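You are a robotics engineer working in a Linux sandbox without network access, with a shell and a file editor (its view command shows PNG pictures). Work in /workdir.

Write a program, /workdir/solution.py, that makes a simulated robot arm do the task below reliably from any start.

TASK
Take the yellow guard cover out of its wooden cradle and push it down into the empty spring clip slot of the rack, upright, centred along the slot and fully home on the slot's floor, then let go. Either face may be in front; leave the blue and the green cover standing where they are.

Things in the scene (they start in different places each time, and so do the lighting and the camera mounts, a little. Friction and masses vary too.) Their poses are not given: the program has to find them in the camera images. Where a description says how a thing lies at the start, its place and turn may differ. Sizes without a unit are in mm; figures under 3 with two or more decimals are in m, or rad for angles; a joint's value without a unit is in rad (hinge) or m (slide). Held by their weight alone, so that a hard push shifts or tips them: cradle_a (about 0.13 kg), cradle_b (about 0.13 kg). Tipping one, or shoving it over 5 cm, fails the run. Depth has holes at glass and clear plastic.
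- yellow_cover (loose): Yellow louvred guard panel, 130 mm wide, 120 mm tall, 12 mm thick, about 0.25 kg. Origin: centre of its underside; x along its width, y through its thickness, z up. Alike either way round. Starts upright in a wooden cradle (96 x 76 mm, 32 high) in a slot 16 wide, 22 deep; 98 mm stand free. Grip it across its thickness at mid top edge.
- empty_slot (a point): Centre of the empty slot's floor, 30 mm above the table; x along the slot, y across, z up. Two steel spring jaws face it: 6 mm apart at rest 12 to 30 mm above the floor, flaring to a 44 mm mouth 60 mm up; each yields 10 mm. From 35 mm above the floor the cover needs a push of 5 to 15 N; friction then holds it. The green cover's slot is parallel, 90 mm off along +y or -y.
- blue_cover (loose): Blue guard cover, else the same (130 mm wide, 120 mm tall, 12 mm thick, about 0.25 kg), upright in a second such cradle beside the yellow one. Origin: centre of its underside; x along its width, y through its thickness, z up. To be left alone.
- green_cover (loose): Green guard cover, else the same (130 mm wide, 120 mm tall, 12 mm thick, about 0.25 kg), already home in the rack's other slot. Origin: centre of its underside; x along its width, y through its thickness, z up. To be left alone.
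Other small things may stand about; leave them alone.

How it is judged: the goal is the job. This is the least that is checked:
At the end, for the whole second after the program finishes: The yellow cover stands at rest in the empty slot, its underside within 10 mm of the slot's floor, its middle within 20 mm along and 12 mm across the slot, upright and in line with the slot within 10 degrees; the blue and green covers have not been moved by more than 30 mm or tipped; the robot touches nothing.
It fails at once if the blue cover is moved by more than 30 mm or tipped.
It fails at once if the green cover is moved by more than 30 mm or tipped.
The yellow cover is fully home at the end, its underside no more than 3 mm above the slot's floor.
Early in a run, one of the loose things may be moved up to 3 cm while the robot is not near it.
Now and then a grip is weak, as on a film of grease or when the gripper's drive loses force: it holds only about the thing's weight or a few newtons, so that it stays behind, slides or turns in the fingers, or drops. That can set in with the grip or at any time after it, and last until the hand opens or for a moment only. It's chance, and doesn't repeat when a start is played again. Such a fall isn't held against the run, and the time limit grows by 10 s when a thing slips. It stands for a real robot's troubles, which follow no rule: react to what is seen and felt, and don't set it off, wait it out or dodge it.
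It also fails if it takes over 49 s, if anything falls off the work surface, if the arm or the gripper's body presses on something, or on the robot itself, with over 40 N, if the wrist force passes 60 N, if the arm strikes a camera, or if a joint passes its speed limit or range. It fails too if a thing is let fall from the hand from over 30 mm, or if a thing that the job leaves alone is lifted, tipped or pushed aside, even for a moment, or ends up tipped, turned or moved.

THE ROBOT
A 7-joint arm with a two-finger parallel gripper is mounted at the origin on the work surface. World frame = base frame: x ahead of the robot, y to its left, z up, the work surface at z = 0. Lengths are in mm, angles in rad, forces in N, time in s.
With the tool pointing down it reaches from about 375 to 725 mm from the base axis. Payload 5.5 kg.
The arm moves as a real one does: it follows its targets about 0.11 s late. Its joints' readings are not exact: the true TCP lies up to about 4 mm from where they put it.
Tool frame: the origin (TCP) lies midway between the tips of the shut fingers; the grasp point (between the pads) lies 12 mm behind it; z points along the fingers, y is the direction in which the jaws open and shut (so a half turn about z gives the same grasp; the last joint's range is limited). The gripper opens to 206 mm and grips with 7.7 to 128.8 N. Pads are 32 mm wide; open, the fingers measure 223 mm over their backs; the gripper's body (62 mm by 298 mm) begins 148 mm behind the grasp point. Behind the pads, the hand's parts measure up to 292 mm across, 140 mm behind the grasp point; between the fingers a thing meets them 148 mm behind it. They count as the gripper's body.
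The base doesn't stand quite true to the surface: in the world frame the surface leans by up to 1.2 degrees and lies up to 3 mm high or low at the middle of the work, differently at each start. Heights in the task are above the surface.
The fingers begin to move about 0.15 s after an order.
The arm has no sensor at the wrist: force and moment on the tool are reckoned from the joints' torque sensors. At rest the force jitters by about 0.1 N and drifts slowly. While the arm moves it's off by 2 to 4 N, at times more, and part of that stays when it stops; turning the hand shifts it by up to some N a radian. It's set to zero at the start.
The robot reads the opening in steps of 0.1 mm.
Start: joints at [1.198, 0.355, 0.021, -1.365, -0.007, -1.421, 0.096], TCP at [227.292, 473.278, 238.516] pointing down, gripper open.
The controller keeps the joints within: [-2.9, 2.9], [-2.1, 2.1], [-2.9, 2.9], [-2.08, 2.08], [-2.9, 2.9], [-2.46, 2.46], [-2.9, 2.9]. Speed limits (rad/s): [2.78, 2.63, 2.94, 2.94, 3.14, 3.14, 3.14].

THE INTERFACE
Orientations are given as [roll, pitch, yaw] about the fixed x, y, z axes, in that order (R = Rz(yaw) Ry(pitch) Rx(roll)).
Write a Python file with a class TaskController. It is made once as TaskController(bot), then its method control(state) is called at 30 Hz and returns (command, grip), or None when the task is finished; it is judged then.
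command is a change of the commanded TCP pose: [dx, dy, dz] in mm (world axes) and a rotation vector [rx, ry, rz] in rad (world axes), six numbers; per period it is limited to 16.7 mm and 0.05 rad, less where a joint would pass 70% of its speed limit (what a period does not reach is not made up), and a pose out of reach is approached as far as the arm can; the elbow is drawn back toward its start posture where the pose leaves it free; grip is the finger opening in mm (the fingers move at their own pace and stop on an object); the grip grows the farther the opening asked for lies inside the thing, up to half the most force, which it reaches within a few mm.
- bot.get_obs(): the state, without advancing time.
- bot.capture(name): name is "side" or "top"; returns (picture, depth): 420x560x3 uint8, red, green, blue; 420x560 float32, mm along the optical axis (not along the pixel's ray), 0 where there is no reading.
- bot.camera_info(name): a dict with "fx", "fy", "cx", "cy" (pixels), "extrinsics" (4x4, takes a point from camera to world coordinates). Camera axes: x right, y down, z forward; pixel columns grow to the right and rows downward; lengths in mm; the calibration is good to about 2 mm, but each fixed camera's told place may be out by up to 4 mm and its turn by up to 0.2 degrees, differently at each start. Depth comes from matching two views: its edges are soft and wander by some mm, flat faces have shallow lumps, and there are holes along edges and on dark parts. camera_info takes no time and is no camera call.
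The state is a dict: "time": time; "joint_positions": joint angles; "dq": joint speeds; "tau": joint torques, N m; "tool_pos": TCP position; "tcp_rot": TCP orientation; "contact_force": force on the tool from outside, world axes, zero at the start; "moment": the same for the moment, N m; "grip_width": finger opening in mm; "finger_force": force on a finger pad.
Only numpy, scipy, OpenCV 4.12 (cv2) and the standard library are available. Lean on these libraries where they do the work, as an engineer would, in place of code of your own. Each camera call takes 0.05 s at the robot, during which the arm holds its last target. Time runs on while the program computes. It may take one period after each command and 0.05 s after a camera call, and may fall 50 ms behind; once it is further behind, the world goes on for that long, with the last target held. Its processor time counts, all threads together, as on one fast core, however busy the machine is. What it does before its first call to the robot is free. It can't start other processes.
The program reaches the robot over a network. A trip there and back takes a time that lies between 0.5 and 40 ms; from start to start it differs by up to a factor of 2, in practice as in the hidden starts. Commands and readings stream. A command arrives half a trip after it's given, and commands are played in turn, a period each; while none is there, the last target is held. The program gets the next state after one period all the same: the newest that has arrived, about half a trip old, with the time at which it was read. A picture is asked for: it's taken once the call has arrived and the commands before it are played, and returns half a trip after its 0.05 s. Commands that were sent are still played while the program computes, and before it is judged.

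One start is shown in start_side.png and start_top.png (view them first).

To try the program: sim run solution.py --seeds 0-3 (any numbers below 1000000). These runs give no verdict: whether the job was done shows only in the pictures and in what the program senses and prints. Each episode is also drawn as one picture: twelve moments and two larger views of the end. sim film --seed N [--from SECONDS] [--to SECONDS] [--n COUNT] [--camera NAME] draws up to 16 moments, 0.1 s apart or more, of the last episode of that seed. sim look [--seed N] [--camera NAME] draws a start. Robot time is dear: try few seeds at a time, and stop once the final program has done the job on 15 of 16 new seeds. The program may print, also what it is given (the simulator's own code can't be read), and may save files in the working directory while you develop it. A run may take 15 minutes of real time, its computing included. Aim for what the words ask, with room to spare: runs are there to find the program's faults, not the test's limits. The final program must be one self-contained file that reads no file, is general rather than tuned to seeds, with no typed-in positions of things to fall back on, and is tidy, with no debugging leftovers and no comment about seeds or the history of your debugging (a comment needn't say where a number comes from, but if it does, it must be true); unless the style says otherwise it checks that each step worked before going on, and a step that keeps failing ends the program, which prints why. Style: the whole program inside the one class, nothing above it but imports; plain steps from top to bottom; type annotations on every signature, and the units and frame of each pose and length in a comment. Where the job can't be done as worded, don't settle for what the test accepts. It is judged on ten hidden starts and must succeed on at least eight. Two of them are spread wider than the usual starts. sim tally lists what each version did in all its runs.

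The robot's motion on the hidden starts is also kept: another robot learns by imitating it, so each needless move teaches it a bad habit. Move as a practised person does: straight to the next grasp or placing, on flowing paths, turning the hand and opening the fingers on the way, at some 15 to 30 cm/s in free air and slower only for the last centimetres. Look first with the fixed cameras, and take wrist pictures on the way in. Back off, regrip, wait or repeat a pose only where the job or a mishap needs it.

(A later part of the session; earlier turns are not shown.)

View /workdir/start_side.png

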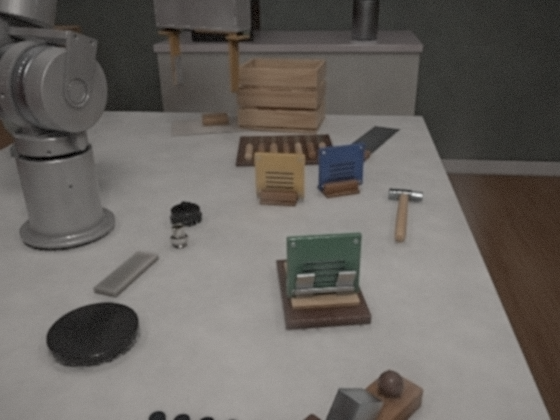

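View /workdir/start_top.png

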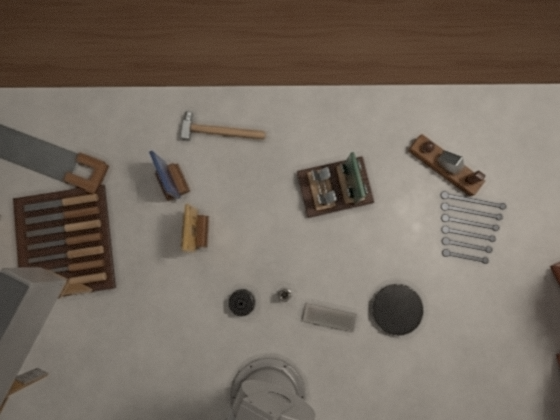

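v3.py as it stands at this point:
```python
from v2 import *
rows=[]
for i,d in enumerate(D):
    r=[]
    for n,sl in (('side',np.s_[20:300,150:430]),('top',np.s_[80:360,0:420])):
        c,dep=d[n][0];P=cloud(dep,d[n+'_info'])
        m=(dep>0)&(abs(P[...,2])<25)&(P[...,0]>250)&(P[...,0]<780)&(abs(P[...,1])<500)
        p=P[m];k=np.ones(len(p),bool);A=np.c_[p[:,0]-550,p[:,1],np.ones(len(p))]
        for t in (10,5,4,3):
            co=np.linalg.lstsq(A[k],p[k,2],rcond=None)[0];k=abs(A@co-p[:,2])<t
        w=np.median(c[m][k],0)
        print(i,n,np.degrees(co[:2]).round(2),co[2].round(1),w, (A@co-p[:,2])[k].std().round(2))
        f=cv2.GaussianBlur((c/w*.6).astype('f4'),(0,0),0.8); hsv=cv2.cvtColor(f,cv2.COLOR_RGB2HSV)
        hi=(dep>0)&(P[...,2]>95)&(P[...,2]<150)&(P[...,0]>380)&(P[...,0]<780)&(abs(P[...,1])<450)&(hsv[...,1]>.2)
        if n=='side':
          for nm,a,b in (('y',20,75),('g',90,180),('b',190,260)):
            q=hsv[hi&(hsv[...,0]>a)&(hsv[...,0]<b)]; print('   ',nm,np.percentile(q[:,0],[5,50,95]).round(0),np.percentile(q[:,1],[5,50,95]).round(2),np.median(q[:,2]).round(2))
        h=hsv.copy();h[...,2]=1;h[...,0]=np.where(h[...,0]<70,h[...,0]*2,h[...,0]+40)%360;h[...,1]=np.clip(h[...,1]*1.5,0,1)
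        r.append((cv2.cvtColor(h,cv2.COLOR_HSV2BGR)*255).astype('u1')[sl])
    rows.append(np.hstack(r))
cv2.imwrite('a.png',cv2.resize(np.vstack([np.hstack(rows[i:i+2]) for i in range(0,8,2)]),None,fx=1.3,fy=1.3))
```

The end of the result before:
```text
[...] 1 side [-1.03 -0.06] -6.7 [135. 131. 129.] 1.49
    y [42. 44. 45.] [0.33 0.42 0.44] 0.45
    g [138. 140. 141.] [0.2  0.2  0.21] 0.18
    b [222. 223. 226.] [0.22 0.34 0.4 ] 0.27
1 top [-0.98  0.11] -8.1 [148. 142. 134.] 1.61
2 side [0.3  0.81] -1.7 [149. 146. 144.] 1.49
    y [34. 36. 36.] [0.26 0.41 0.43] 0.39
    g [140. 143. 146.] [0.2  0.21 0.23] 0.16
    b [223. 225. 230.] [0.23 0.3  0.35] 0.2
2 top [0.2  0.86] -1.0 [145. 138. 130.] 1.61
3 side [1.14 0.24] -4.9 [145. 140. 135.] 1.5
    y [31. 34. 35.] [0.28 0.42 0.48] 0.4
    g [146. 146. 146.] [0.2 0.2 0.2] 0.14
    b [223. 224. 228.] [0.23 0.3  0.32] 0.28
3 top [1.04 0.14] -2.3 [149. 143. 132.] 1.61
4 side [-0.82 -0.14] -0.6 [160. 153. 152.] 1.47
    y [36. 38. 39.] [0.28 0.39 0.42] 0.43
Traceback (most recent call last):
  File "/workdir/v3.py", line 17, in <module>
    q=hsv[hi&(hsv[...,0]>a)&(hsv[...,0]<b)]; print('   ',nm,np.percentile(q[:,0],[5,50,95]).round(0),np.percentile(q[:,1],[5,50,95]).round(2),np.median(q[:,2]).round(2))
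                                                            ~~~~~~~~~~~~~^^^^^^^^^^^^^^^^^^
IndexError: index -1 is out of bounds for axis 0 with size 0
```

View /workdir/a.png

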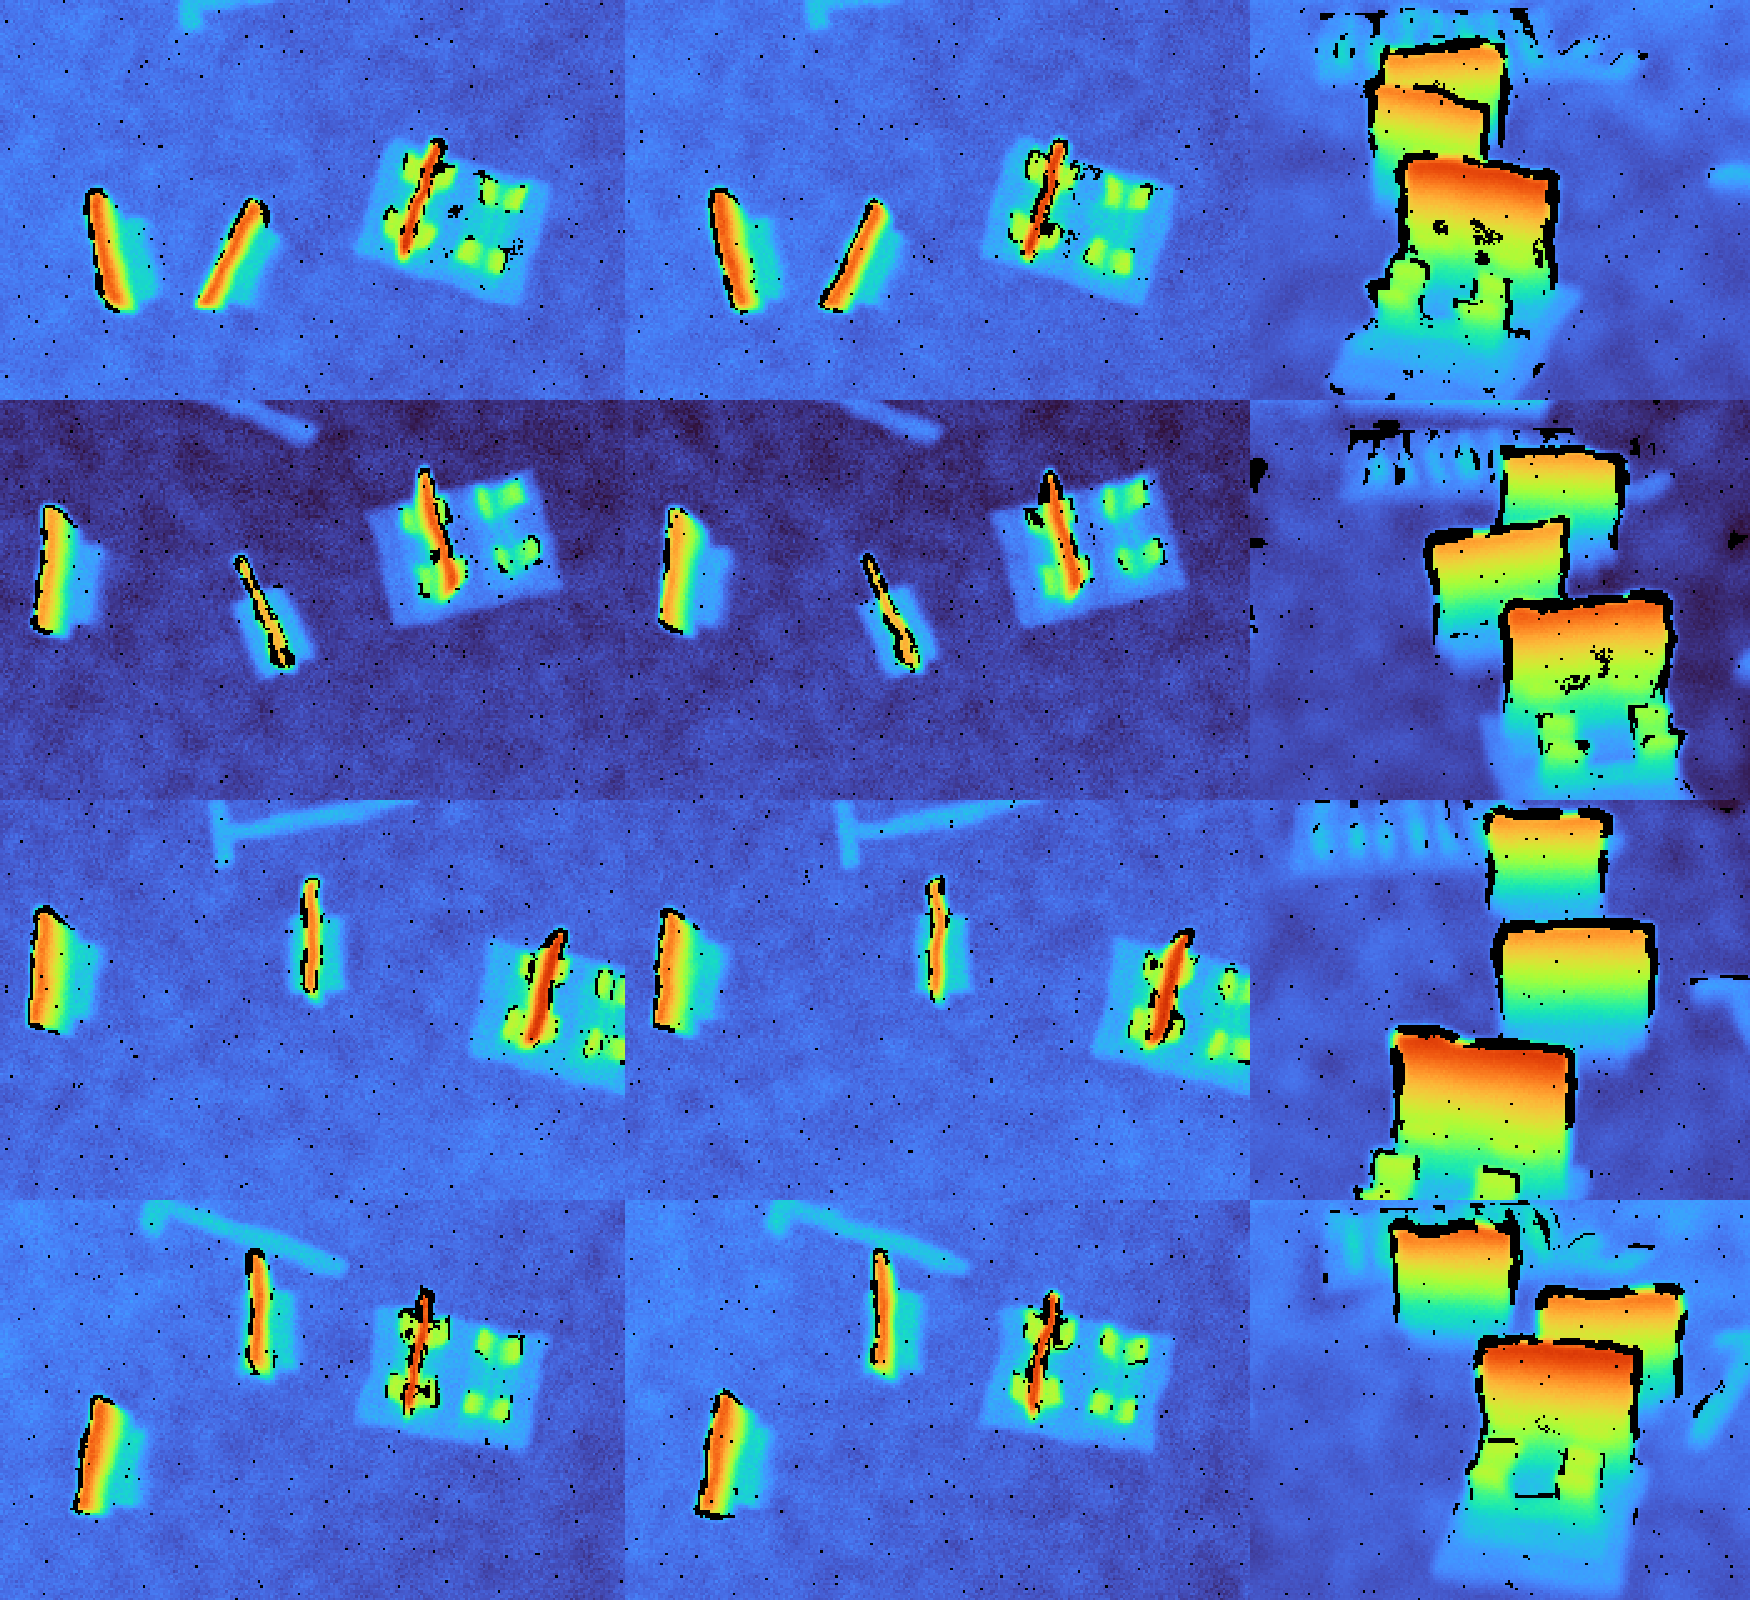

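```bash
cd /workdir; sed -i 's/hsv\[...,1\]>.2)/hsv[...,1]>.07)/' v3.py; python3 v3.py
```

View /workdir/a.png

```text
0 side [-0.16  0.66] 0.1 [136. 133. 128.] 1.49
    y [40. 41. 42.] [0.15 0.37 0.41] 0.39
    g [134. 145. 153.] [0.1  0.18 0.21] 0.2
    b [222. 224. 231.] [0.17 0.35 0.44] 0.24
0 top [-0.16  0.6 ] 4.7 [136. 131. 122.] 1.61
1 side [-1.03 -0.06] -6.7 [135. 131. 129.] 1.49
    y [42. 44. 45.] [0.33 0.42 0.44] 0.45
    g [134. 140. 148.] [0.1  0.14 0.18] 0.21
    b [222. 224. 228.] [0.15 0.33 0.4 ] 0.27
1 top [-0.98  0.11] -8.1 [148. 142. 134.] 1.61
2 side [0.3  0.81] -1.7 [149. 146. 144.] 1.49
    y [32. 36. 36.] [0.18 0.41 0.43] 0.39
    g [134. 140. 148.] [0.09 0.15 0.21] 0.19
    b [223. 226. 247.] [0.11 0.29 0.35] 0.2
2 top [0.2  0.86] -1.0 [145. 138. 130.] 1.61
3 side [1.14 0.24] -4.9 [145. 140. 135.] 1.5
    y [31. 34. 35.] [0.27 0.42 0.48] 0.4
    g [136. 142. 152.] [0.1  0.15 0.18] 0.2
    b [223. 224. 231.] [0.15 0.3  0.32] 0.28
3 top [1.04 0.14] -2.3 [149. 143. 132.] 1.61
4 side [-0.82 -0.14] -0.6 [160. 153. 152.] 1.47
    y [36. 38. 39.] [0.28 0.39 0.42] 0.43
    g [134. 139. 143.] [0.1  0.13 0.15] 0.28
    b [221. 222. 225.] [0.23 0.34 0.41] 0.32
4 top [-0.76 -0.13] 4.7 [159. 148. 141.] 1.61
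5 side [0.05 0.98] 2.9 [153. 151. 147.] 1.53
    y [40. 43. 45.] [0.25 0.38 0.42] 0.34
    g [141. 145. 152.] [0.11 0.16 0.18] 0.23
    b [222. 224. 228.] [0.18 0.41 0.51] 0.25
5 top [-0.03  0.98] 2.1 [155. 149. 140.] 1.61
6 side [-0.75  0.13] -0.0 [157. 153. 151.] 1.46
    y [34. 35. 37.] [0.27 0.38 0.41] 0.38
    g [143. 146. 156.] [0.09 0.15 0.2 ] 0.25
    b [222. 224. 236.] [0.17 0.32 0.35] 0.21
6 top [-0.8   0.06] 0.4 [141. 134. 124.] 1.61
7 side [0.49 0.88] 3.1 [147. 145. 141.] 1.47
    y [38. 39. 41.] [0.19 0.32 0.37] 0.37
    g [122. 136. 142.] [0.07 0.09 0.12] 0.24
    b [224. 225. 240.] [0.12 0.22 0.26] 0.28
7 top [0.61 0.85] 3.2 [157. 151. 142.] 1.61
```

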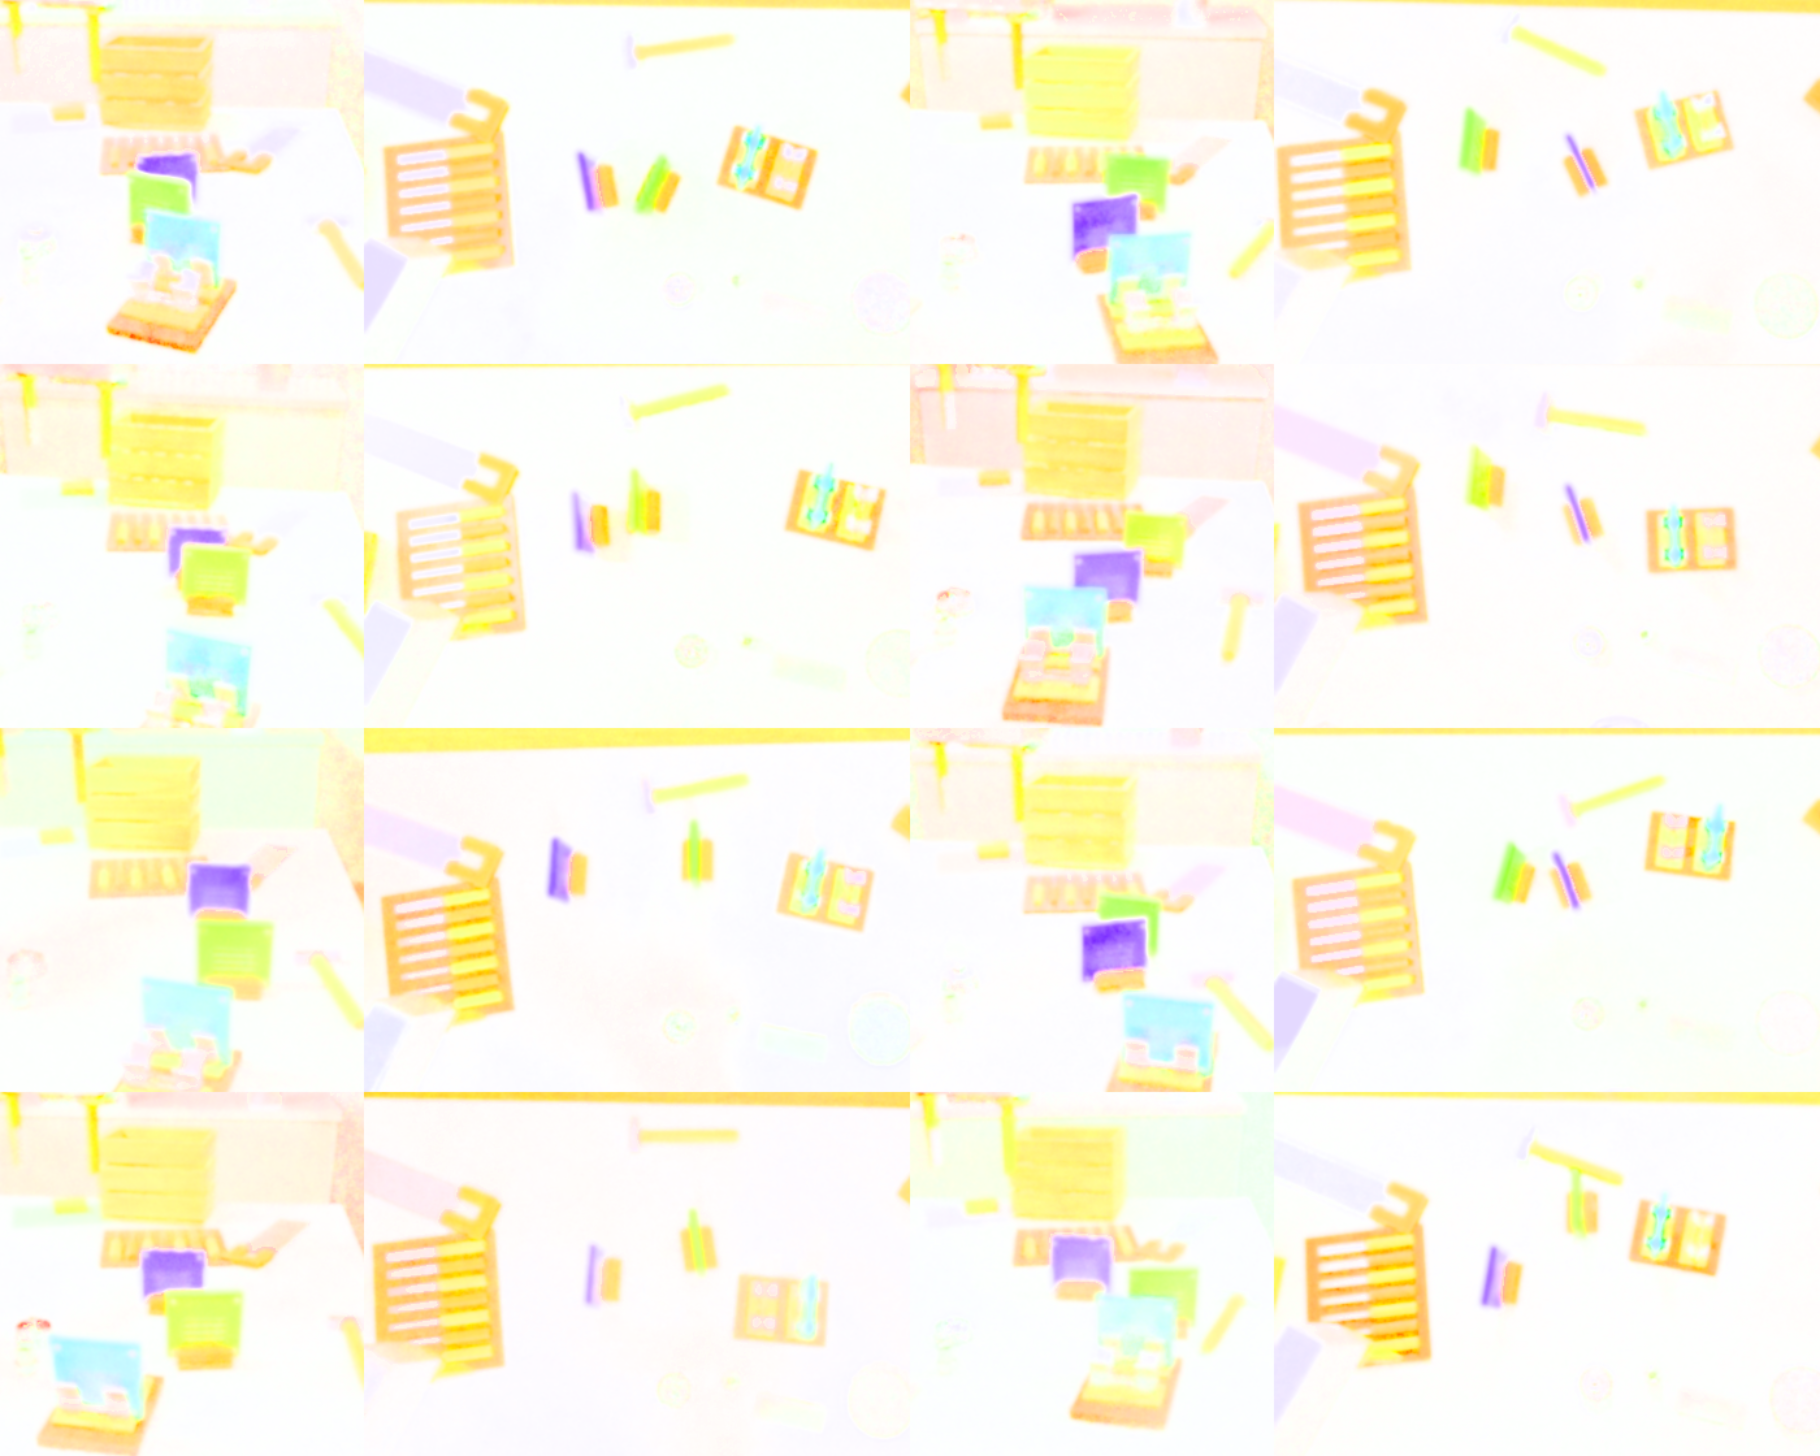

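```bash
cd /workdir; cat > solution.py <<'E'
from collections.abc import Callable, Generator
from typing import Any

import cv2
import numpy as np
from scipy.optimize import least_squares
from scipy.spatial.transform import Rotation


class TaskController:
    WIDTH, HEIGHT, THICKNESS = 130.0, 120.0, 12.0
    FLOOR, MOUTH, SLOT_PITCH = 30.0, 60.0, 90.0
    YELLOW = (29.0, 65.0, 0.2)
    GREEN = (105.0, 175.0, 0.05)
    PERIOD = 1 / 30
    FAST, SLOW, ACCELERATION = 280.0, 110.0, 900.0
    GRIP_DEPTH = 36.0
    OPEN, SHUT = 56.0, 0.0

    def __init__(self, bot):
        cv2.setNumThreads(1)
        self.bot = bot
        self.state = bot.get_obs()
        self.target = self.tcp()
        self.grip = self.state["grip_width"]
        self.tables = {}
        self.steps = self.run()

    def control(self, state):
        self.state = state
        try:
            return next(self.steps), self.grip
        except StopIteration:
            return None

    def run(self):
        side, top = self.look("side"), self.look("top")
        self.up = self.tables["side"][0]
        slot = self.find_slot(side, top)
        cover = self.find_cover(side, self.YELLOW)
        hold = self.pose(np.diag([1., -1, -1]), [0, 0, self.HEIGHT / 2 - self.GRIP_DEPTH])
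        grasp = self.upright(cover) @ hold
        self.grip = self.OPEN
        yield from self.move([self.raised(grasp, 110), self.raised(grasp, 60)])
        cover = self.find_cover(self.look("side"), self.YELLOW)
        grasp = self.upright(cover) @ hold
        yield from self.move([self.raised(grasp, 50), grasp], self.SLOW)
        self.grip = self.SHUT
        for _ in range(25):
            yield np.zeros(6)
        home = slot @ hold
        yield from self.move([self.raised(grasp, 170), self.raised(home, 150), self.raised(home, 82)])
        for _ in range(4):
            yield np.zeros(6)
        cover = self.find_cover(self.look("side"), self.YELLOW)
        h2 = np.linalg.inv(cover) @ self.tcp()
        print('hold', h2[:3, 3].round(1), Rotation.from_matrix(h2[:3, :3] @ hold[:3, :3].T).as_rotvec(degrees=True).round(1))
        hold[:3, 3] = self.upright(self.tcp())[:3, :3].T @ (self.tcp()[:3, 3] - cover[:3, 3])
        home = slot @ hold
        f0 = self.state["contact_force"]
        yield from self.move([self.raised(home, 65), self.raised(home, 8)], 50)
        for i in range(50):
            if (self.state["contact_force"] - f0)[2] > 22:
                break
            yield self.command(self.raised(self.target, -0.3))
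        for _ in range(8):
            yield np.zeros(6)
        print('end', (self.tcp() - home)[:3, 3])
        self.look("side")
        self.grip = self.OPEN
        for _ in range(15):
            yield np.zeros(6)
        yield from self.move([self.raised(self.target, 70)])
        cover = self.find_cover(self.look("side"), self.YELLOW)
        self.look("top")
        print((np.linalg.inv(slot) @ cover).round(3))

    # Seeing

    def look(self, camera: str) -> dict[str, Any]:
        """Take a picture; give each pixel's white-balanced colour, world point and height over the table."""
        picture, depth = self.bot.capture(camera)
        self.state = self.bot.get_obs()
        info = self.bot.camera_info(camera)
        to_world = np.asarray(info["extrinsics"], np.float32)
        rows, columns = np.indices(depth.shape, np.float32)
        rays = cv2.merge([(columns - float(info["cx"])) / float(info["fx"]),
                          (rows - float(info["cy"])) / float(info["fy"]), np.ones_like(rows)])
        rays = cv2.transform(rays, to_world[:3, :3])  # world axes, mm per mm of depth
        eye = to_world[:3, 3]  # world, mm
        points = eye + rays * depth[..., None]  # world, mm
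        radius = np.hypot(points[..., 0], points[..., 1])  # mm from the base axis
        in_reach = (depth > 0) & (radius > 250) & (radius < 850) & (points[..., 2] > -30)
        if camera not in self.tables:
            low = (in_reach & (points[..., 2] < 25))[::3, ::3]
            normal, centre = self.fit_plane(points[::3, ::3][low], eye)
            self.tables[camera] = normal, centre, np.median(picture[::3, ::3][low], axis=0)
        normal, centre, white = self.tables[camera]
        colour = cv2.GaussianBlur(picture / white.astype(np.float32), (3, 3), 0.7)
        return {"eye": eye, "rays": rays, "points": points, "valid": depth > 0, "in_reach": in_reach,
                "height": (points - centre) @ normal, "hsv": cv2.cvtColor(colour, cv2.COLOR_RGB2HSV)}

    @staticmethod
    def fit_plane(points: np.ndarray, eye: np.ndarray) -> tuple[np.ndarray, np.ndarray]:
        """Unit normal (towards the eye) and centre (world, mm) of the plane most points lie in."""
        inliers = points
        for _ in range(6):
            centre = inliers.mean(axis=0)
            normal = np.linalg.eigh(np.cov(inliers.T))[1][:, 0]
            distance = np.abs((points - centre) @ normal)  # mm
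            inliers = points[distance <= 2.5 * np.median(distance)]
        return normal * np.sign(normal @ (eye - centre)), centre

    @staticmethod
    def largest_patch(mask: np.ndarray, weight: np.ndarray) -> np.ndarray:
        count, labels = cv2.connectedComponents(mask.astype(np.uint8), connectivity=4)
        return labels == 1 + np.argmax(np.bincount(labels[weight], minlength=count + 1)[1:])

    def find_cover(self, view: dict[str, Any], colour: tuple[float, float, float]) -> np.ndarray | None:
        """World pose of the cover of this colour, or None: its plane from depth, its outline from colour."""
        hue, saturation, value = cv2.split(view["hsv"])
        points, eye = view["points"], view["eye"]
        in_tool = cv2.transform(points, np.linalg.inv(self.tcp())[:3])  # tool frame, mm
        fingers = ((np.abs(in_tool[..., 0]) < 26) & (in_tool[..., 2] < 6)
                   & (np.abs(in_tool[..., 1]) < self.state["grip_width"] / 2 + 50))
        fingers |= (in_tool[..., 2] < -110) & (np.abs(in_tool[..., 0]) < 50) & (np.abs(in_tool[..., 1]) < 170)
        coloured = (hue > colour[0]) & (hue < colour[1]) & (saturation > colour[2])
        core = cv2.erode((coloured & view["in_reach"] & ~fingers).astype(np.uint8), np.ones((5, 5))) > 0
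        core = self.largest_patch(core, core)
        if core.sum() < 60:
            return None
        normal, centre = self.fit_plane(points[core], eye)

        chroma = saturation * value
        ahead = np.where(view["valid"], (points - centre) @ normal, 0)  # mm in front of the face
        hue_shift = (hue - np.median(hue[core])) / (colour[1] - colour[0])
        face = (hue_shift > -0.17) & (hue_shift < 0.6) & (chroma > 0.5 * np.median(chroma[core]))
        if colour == self.GREEN:
            face = (np.abs(hue_shift) < 0.6) & (chroma > 0.5 * np.median(chroma[core]))
        on_plane = face & view["valid"] & (np.abs(ahead) < 8) & ~fingers
        face &= cv2.dilate(self.largest_patch(on_plane, core).astype(np.uint8), np.ones((13, 13))) > 0
        face = self.largest_patch(face & ~fingers, core)
        contours, _ = cv2.findContours(face.astype(np.uint8), cv2.RETR_EXTERNAL, cv2.CHAIN_APPROX_NONE)
        columns, rows = contours[0][:, 0].T
        blocked = cv2.dilate((((ahead > 8) | fingers) & ~face).astype(np.uint8), np.ones((9, 9)))
        true_edge = blocked[rows, columns] == 0

        centre = centre - normal * self.THICKNESS / 2
        sight = centre - eye
        across = np.cross(sight, [0.0, 0.0, 1.0]) if abs(normal[2]) > 0.8 else np.cross([0.0, 0.0, 1.0], normal)
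        upward = self.unit(np.cross(normal, across))
        plane = np.column_stack([np.cross(upward, normal), upward])
        rays = view["rays"][rows, columns]
        outline = (rays * (sight @ normal / (rays @ normal))[:, None] - sight) @ plane  # mm in the mid-plane
        rim = sight @ plane / abs(sight @ normal) * self.THICKNESS / 2
        half = np.array([self.WIDTH, self.HEIGHT]) / 2

        def axes(angle: float) -> np.ndarray:
            return np.array([[np.cos(angle), -np.sin(angle)], [np.sin(angle), np.cos(angle)]])

        def misfit(guess: np.ndarray) -> np.ndarray:
            turn = axes(guess[2])
            outside = (np.abs((outline - guess[:2]) @ turn) - half - np.abs(rim @ turn)).max(axis=1)
            return np.where(true_edge, outside, np.maximum(outside, 0))

        fits = []
        slant = np.radians(cv2.minAreaRect(outline.astype(np.float32))[2])
        for angle in (0.0, slant, slant - np.pi / 2):
            turn = axes(angle)
            local = outline @ turn
            middle = (local.min(axis=0) + local.max(axis=0)) / 2
            k = np.argmax(np.abs(turn[1]))
            middle[k] -= np.sign(turn[1, k]) * (half[k] + 3 - np.ptp(local[:, k]) / 2)
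            fits.append(least_squares(misfit, [*turn @ middle, angle], loss="arctan", f_scale=3.0,
                                      x_scale=[1, 1, 0.02], max_nfev=15))
        best = min(fits, key=lambda fit: fit.cost)
        x, z = (plane @ axes(best.x[2])).T
        z = z * np.copysign(1, z[2])
        x = x * np.copysign(1, x[0])
        self.dbg = (columns, rows, true_edge, [f.cost for f in fits], core.sum())
        return self.pose(np.column_stack([x, np.cross(z, x), z]), centre + plane @ best.x[:2])

    def find_slot(self, side, top):
        green = self.upright(self.find_cover(side, self.GREEN))
        normal, centre, _ = self.tables["side"]
        green = self.raised(green, self.FLOOR + self.HEIGHT / 2 - (green[:3, 3] - centre) @ normal)
        jaws = top["in_reach"] & (top["height"] > 55) & (top["height"] < 100)
        local = (top["points"][jaws] - green[:3, 3]) @ green[:3, :3]
        local = local[(np.abs(local[:, 0]) < 85) & (np.abs(np.abs(local[:, 1]) - self.SLOT_PITCH) < 35)]
        sign = np.sign(np.median(local[:, 1]))
        local = local[local[:, 1] * sign > 0]
        print('top jaws', len(local), np.percentile(local, [10, 90], axis=0).mean(0)[:2].round(1), end=' ')
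        jaws = side["in_reach"] & (side["height"] > 65) & (side["height"] < 95)
        local = (side["points"][jaws] - green[:3, 3]) @ green[:3, :3]
        local = local[(np.abs(local[:, 0]) < 85) & (local[:, 1] < -14) & (local[:, 1] > -125)]
        print('side jaws', len(local), np.percentile(local, [10, 90], axis=0).mean(0)[:1].round(1))
        return green @ self.pose(np.eye(3), [0, sign * self.SLOT_PITCH, 0])

    # Moving

    def move(self, waypoints, speed=FAST):
        start = self.target
        lever = 230.0
        knots = np.array([[*p[:3, 3], *lever * self.turn_between(start, p)] for p in [start, *waypoints]])
        path = [knots[:1]]
        t = np.linspace(0, 1, 25)[:, None]
        for i in range(1, len(knots) - 1):
            back, on = path[-1][-1] - knots[i], (knots[i + 1] - knots[i]) * (1 if i == len(knots) - 2 else 0.5)
            back, on = (leg * min(0.95, 80 / max(np.linalg.norm(leg), 1e-6)) for leg in (back, on))
            path.append(knots[i] + (1 - t) ** 2 * back + t ** 2 * on)
        path = np.vstack([*path, knots[-1:]])
        arc = np.r_[0, np.cumsum(np.linalg.norm(np.diff(path, axis=0), axis=1))]
        done, pace = 0.0, 0.0
        while done < arc[-1]:
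            pace = min(speed, pace + self.ACCELERATION * self.PERIOD, np.sqrt(1.6 * self.ACCELERATION * (arc[-1] - done)))
            done += pace * self.PERIOD
            point = np.array([np.interp(done, arc, column) for column in path.T])
            yield self.command(self.pose(Rotation.from_rotvec(point[3:] / lever).as_matrix() @ start[:3, :3], point[:3]))

    def command(self, goal):
        step = np.r_[goal[:3, 3] - self.target[:3, 3], self.turn_between(self.target, goal)]
        self.target = goal
        return step

    def tcp(self):
        return self.pose(Rotation.from_euler("xyz", self.state["tcp_rot"]).as_matrix(), self.state["tool_pos"])

    def raised(self, pose, height):
        return self.pose(pose[:3, :3], pose[:3, 3] + height * self.up)

    def upright(self, pose):
        y = self.unit(pose[:3, 1] - self.up * (pose[:3, 1] @ self.up))
        y = y * np.copysign(1, y[1])
        return self.pose(np.column_stack([np.cross(y, self.up), y, self.up]), pose[:3, 3])

    @staticmethod
    def turn_between(a, b):
        return Rotation.from_matrix(b[:3, :3] @ a[:3, :3].T).as_rotvec()

    @staticmethod
    def pose(rotation, position):
        pose = np.eye(4)
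        pose[:3, :3], pose[:3, 3] = rotation, position
        return pose

    @staticmethod
    def unit(v):
        return v / np.linalg.norm(v)
E
cat > off.py <<'E'
import pickle,numpy as np,cv2,time,itertools
from solution import *
np.set_printoptions(suppress=True,linewidth=170,precision=1)
class Bot:
    def __init__(s,d): s.d=d;s.k=0
    def get_obs(s): return s.d['state']
    def capture(s,n): return s.d[n][s.k]
    def camera_info(s,n): return s.d[n+'_info']
def draw(img,I,T,dbg=None,S=4,R=50):
    def pr(P):
        q=(P-I['extrinsics'][:3,3])@I['extrinsics'][:3,:3]; return np.c_[q[:,0]/q[:,2]*I['fx']+I['cx'],q[:,1]/q[:,2]*I['fy']+I['cy']]
    im=cv2.resize(np.clip(img[...,::-1]*1.5,0,255).astype('u1'),None,fx=S,fy=S,interpolation=cv2.INTER_CUBIC)
    C=np.array(list(itertools.product([-65,65],[-6,6],[-60,60])));p=((pr(C@T[:3,:3].T+T[:3,3])+.5)*S).astype(int)
    for a in range(8):
        for b in (1,2,4):
            if not a&b: cv2.line(im,tuple(p[a]),tuple(p[a|b]),(255,255,255),1)
    if dbg:
      for c,r,e in zip(*dbg[:3]): cv2.circle(im,(int((c+.5)*S),int((r+.5)*S)),1,(0,0,255) if e else (255,0,0),-1)
    return cv2.getRectSubPix(im,(2*R*S,2*R*S),tuple(map(float,p.mean(0).round())))
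def show(T): return f"{T[:3,3]} {Rotation.from_matrix(T[:3,:3]).as_euler('xyz',degrees=True)}"
if __name__=='__main__':
  ims=[]
  for i in range(8):
    b=Bot(pickle.load(open(f'data/s{i}.pkl','rb')));c=TaskController(b)
    for k in range(3):
        b.k=k;t=time.process_time();s=c.look('side');t1=time.process_time();c.up=c.tables['side'][0]
        for col in (c.YELLOW,c.GREEN):
            t2=time.process_time();T=c.find_cover(s,col);print(i,show(T),np.array(c.dbg[3]),c.dbg[4],'ms %.0f %.0f'%((t1-t)*1e3,(time.process_time()-t2)*1e3),end=' | ')
            if k==0: ims.append(draw(b.d['side'][k][0],b.d['side_info'],T,c.dbg))
        c.find_slot(s,c.look('top'))
  cv2.imwrite('a.png',np.vstack([np.hstack(ims[i:i+4]) for i in range(0,16,4)]))
E
python3 off.py
```

View /workdir/a.png

```text
0 [494.1 131.   63.8] [ 38.9 -89.5 -63.2] [179.9  96.7 179.9] 650 ms 18 18 | 0 [560.1 -79.8  81.3] [ 7.5 89.1 -9.1] [435.1 311.9 512.8] 1030 ms 18 16 | top jaws 262 [  3.9 -89.3] side jaws 715 [4.3]
0 [493.7 128.7  64. ] [-89.1 -87.9  63.5] [175.9 175.9 126.5] 577 ms 9 14 | 0 [560.5 -79.2  82. ] [68.8 87.7 52.5] [427.6 319.9 519.6] 1026 ms 9 14 | top jaws 280 [  2.8 -90.9] side jaws 753 [3.5]
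0 [494.1 128.4  63.9] [ 82.9 -87.9  72.4] [251.8 178.3  93.1] 694 ms 6 15 | 0 [560.4 -78.4  81.7] [69.2 87.4 52.8] [434.3 334.2 492.8] 829 ms 6 14 | top jaws 272 [  2.6 -92. ] side jaws 695 [3.9]
1 [592.2 328.3  64.3] [ 3.2  3.3 -3.9] [119.7 265.3 119.7] 827 ms 13 14 | 1 [ 639.9 -100.4   77.3] [69.9 87.7 85.7] [428.3 428.3 292.5] 1038 ms 13 17 | top jaws 312 [ -2.1 -95.8] side jaws 822 [-3.6]
1 [592.3 327.5  63.4] [-0.   3.2 -2.5] [134.6 268.6 134.6] 894 ms 6 14 | 1 [ 640.1 -100.6   77.2] [-75.2 -88.4 -88.5] [331.3 263.7 331.3] 1257 ms 6 15 | top jaws 315 [ -4.3 -94.9] side jaws 889 [-5.]
1 [592.3 328.1  64.3] [ 3.5  3.7 -2.7] [113.2 246.3 113.2] 907 ms 6 14 | 1 [ 640.  -101.4   77.1] [61.6 88.7 77.7] [434.6 334.3 434.6] 1184 ms 6 16 | top jaws 298 [ -4.2 -96.2] side jaws 817 [-3.3]
2 [595.1 195.1  70.9] [ 0.6 -1.1  0.4] [210.7 286.3 210.7] 1211 ms 13 16 | 2 [ 606.7 -207.    80. ] [ 35.1 -89.6 -49.1] [568.6 408.9 568.4] 1155 ms 13 15 | top jaws 297 [ -3.9 -96.5] side jaws 878 [-2.4]
2 [595.2 194.1  71.6] [ 1.3 -0.7  1.9] [170.  282.7 170. ] 1197 ms 6 15 | 2 [ 606.7 -206.3   79.9] [-77.1  89.1  88.7] [531.2 354.  531.1] 1265 ms 6 14 | top jaws 306 [ -2.1 -96.9] side jaws 942 [-1.4]
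2 [595.  195.   70.7] [ 0.1 -1.3 -0.1] [209.1 274.3 209.1] 1255 ms 6 16 | 2 [ 606.7 -205.8   79.9] [ 70.5 -88.6 -84.6] [638.5 469.5 638.5] 1442 ms 6 13 | top jaws 309 [ -3.6 -97.5] side jaws 974 [-0.7]
3 [634.8 330.6  66.2] [-1.8  1.1 -3.3] [127.5 127.5 250.9] 758 ms 15 13 | 3 [ 509.8 -110.8   78.4] [ 15.6 -89.  -12.7] [564.1 437.4 564.1] 1121 ms 15 14 | top jaws 265 [ -3.2 -97.2] side jaws 835 [-2.4]
3 [634.7 331.7  66.1] [-0.5  0.7 -1.9] [122.4 246.6 122.4] 829 ms 6 13 | 3 [ 509.9 -110.    77.9] [-17.2 -89.   20.3] [580.  448.6 580. ] 1100 ms 6 15 | top jaws 290 [ -6.  -94.2] side jaws 845 [-1.5]
3 [634.9 329.5  66.5] [-1.1  0.8 -2.2] [117.4 249.1 117.5] 827 ms 6 14 | 3 [ 510.2 -110.7   78.4] [ 25.  -89.5 -22.3] [566.7 446.9 566.7] 1044 ms 6 14 | top jaws 283 [ -3.7 -97. ] side jaws 880 [-2.2]
4 [654.2  30.1  68.4] [-0.7  0.7 -0.4] [101.4 101.4 330.8] 1704 ms 15 14 | 4 [ 584.4 -229.7   83.4] [ -7.8 -87.9  -6.7] [462.4 358.9 462.5] 1830 ms 15 17 | top jaws 283 [ -0.6 -93. ] side jaws 954 [-1.3]
4 [654.1  29.9  68.8] [ 0.2  0.6 -1.1] [ 62.2 330.   62.2] 1737 ms 6 16 | 4 [ 584.4 -230.2   83.2] [-26.  -87.6  11.3] [435.4 316.5 435.5] 1809 ms 6 18 | top jaws 287 [ -2.3 -91.8] side jaws 1005 [-0.1]
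4 [654.1  29.6  69.4] [ 0.9  0.9 -0.7] [ 82.4 335.3  82.4] 1649 ms 6 14 | 4 [ 584.9 -229.9   83.4] [ -9.8 -88.1  -5.9] [420.1 334.3 420.1] 1855 ms 6 17 | top jaws 278 [ -0.1 -91.9] side jaws 1003 [1.]
5 [581.6 247.6  71.9] [-80.5  81.9  86.2] [157.6 113.2 157.6] 300 ms 13 14 | 5 [ 662.1 -216.    83.8] [75.1 87.6 68.1] [426.7 314.7 426.7] 1850 ms 13 16 | top jaws 262 [-3.5 92.9] side jaws 286 [-3.3]
5 [580.8 251.9  72.1] [ 79.5 -77.8 -88.2] [153.5 107.1 153.5] 223 ms 6 15 | 5 [ 662.  -215.8   83.4] [71.9 88.  64.7] [467.  327.6 467. ] 1815 ms 6 14 | top jaws 278 [-3.  93.3] side jaws 333 [-4.1]
5 [581.4 242.   71.1] [ 47.2 -88.6 -59.9] [147.   97.3 147. ] 347 ms 6 13 | 5 [ 662.  -216.6   83.4] [57.2 88.7 49.9] [648.  520.1 648. ] 1922 ms 6 14 | top jaws 253 [-2.5 93.7] side jaws 285 [-3.2]
6 [588.6  35.2  70.3] [1.  0.1 9. ] [139.  139.  365.7] 1675 ms 11 16 | 6 [ 450.2 -201.2   85.5] [-12.1 -88.9   8.5] [536.3 440.2 536.3] 1744 ms 11 14 | top jaws 322 [ 0.  80.2] side jaws 293 [-3.3]
6 [588.7  35.4  69.8] [-0.3  0.1  8.9] [145.3 374.1 145.3] 1606 ms 6 15 | 6 [ 450.4 -201.8   86. ] [  5.3 -89.1  -9.1] [713.5 589.4 713.5] 1758 ms 6 14 | top jaws 312 [-1.4 81.1] side jaws 273 [-1.9]
6 [588.8  35.6  70. ] [ 0.6 -0.   9.2] [150.4 150.4 364.5] 1425 ms 6 16 | 6 [ 450.2 -200.7   86.2] [ 53.5 -88.5 -57.4] [696.4 579.9 696.4] 1705 ms 6 14 | top jaws 289 [-0.8 80.9] side jaws 282 [-1.5]
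7 [657.7 123.1  76.1] [ 3.4 -0.4  4. ] [131.  147.7 131. ] 703 ms 11 14 | 7 [612.6 -57.3  84.6] [-80.6  86.6  89.9] [530.1 387.8 530.1] 969 ms 11 17 | top jaws 247 [  3.4 -92.3] side jaws 800 [0.2]
7 [657.8 124.1  75.8] [ 3.9 -0.8  2.1] [137.7 137.7 143.7] 699 ms 6 14 | 7 [611.6 -59.2  84.5] [ 38.6 -88.6 -47.5] [588. 453. 588.] 1000 ms 6 15 | top jaws 265 [  3.2 -91.2] side jaws 740 [1.]
7 [657.4 122.9  75.6] [ 1.9 -0.8  2.7] [122.8 122.8 133.4] 671 ms 6 14 | 7 [611.1 -59.7  84.8] [ 41.6 -88.4 -50.2] [675.6 528.5 675.6] 1106 ms 6 17 | top jaws 257 [  2.4 -90.2] side jaws 722 [0.6]
```

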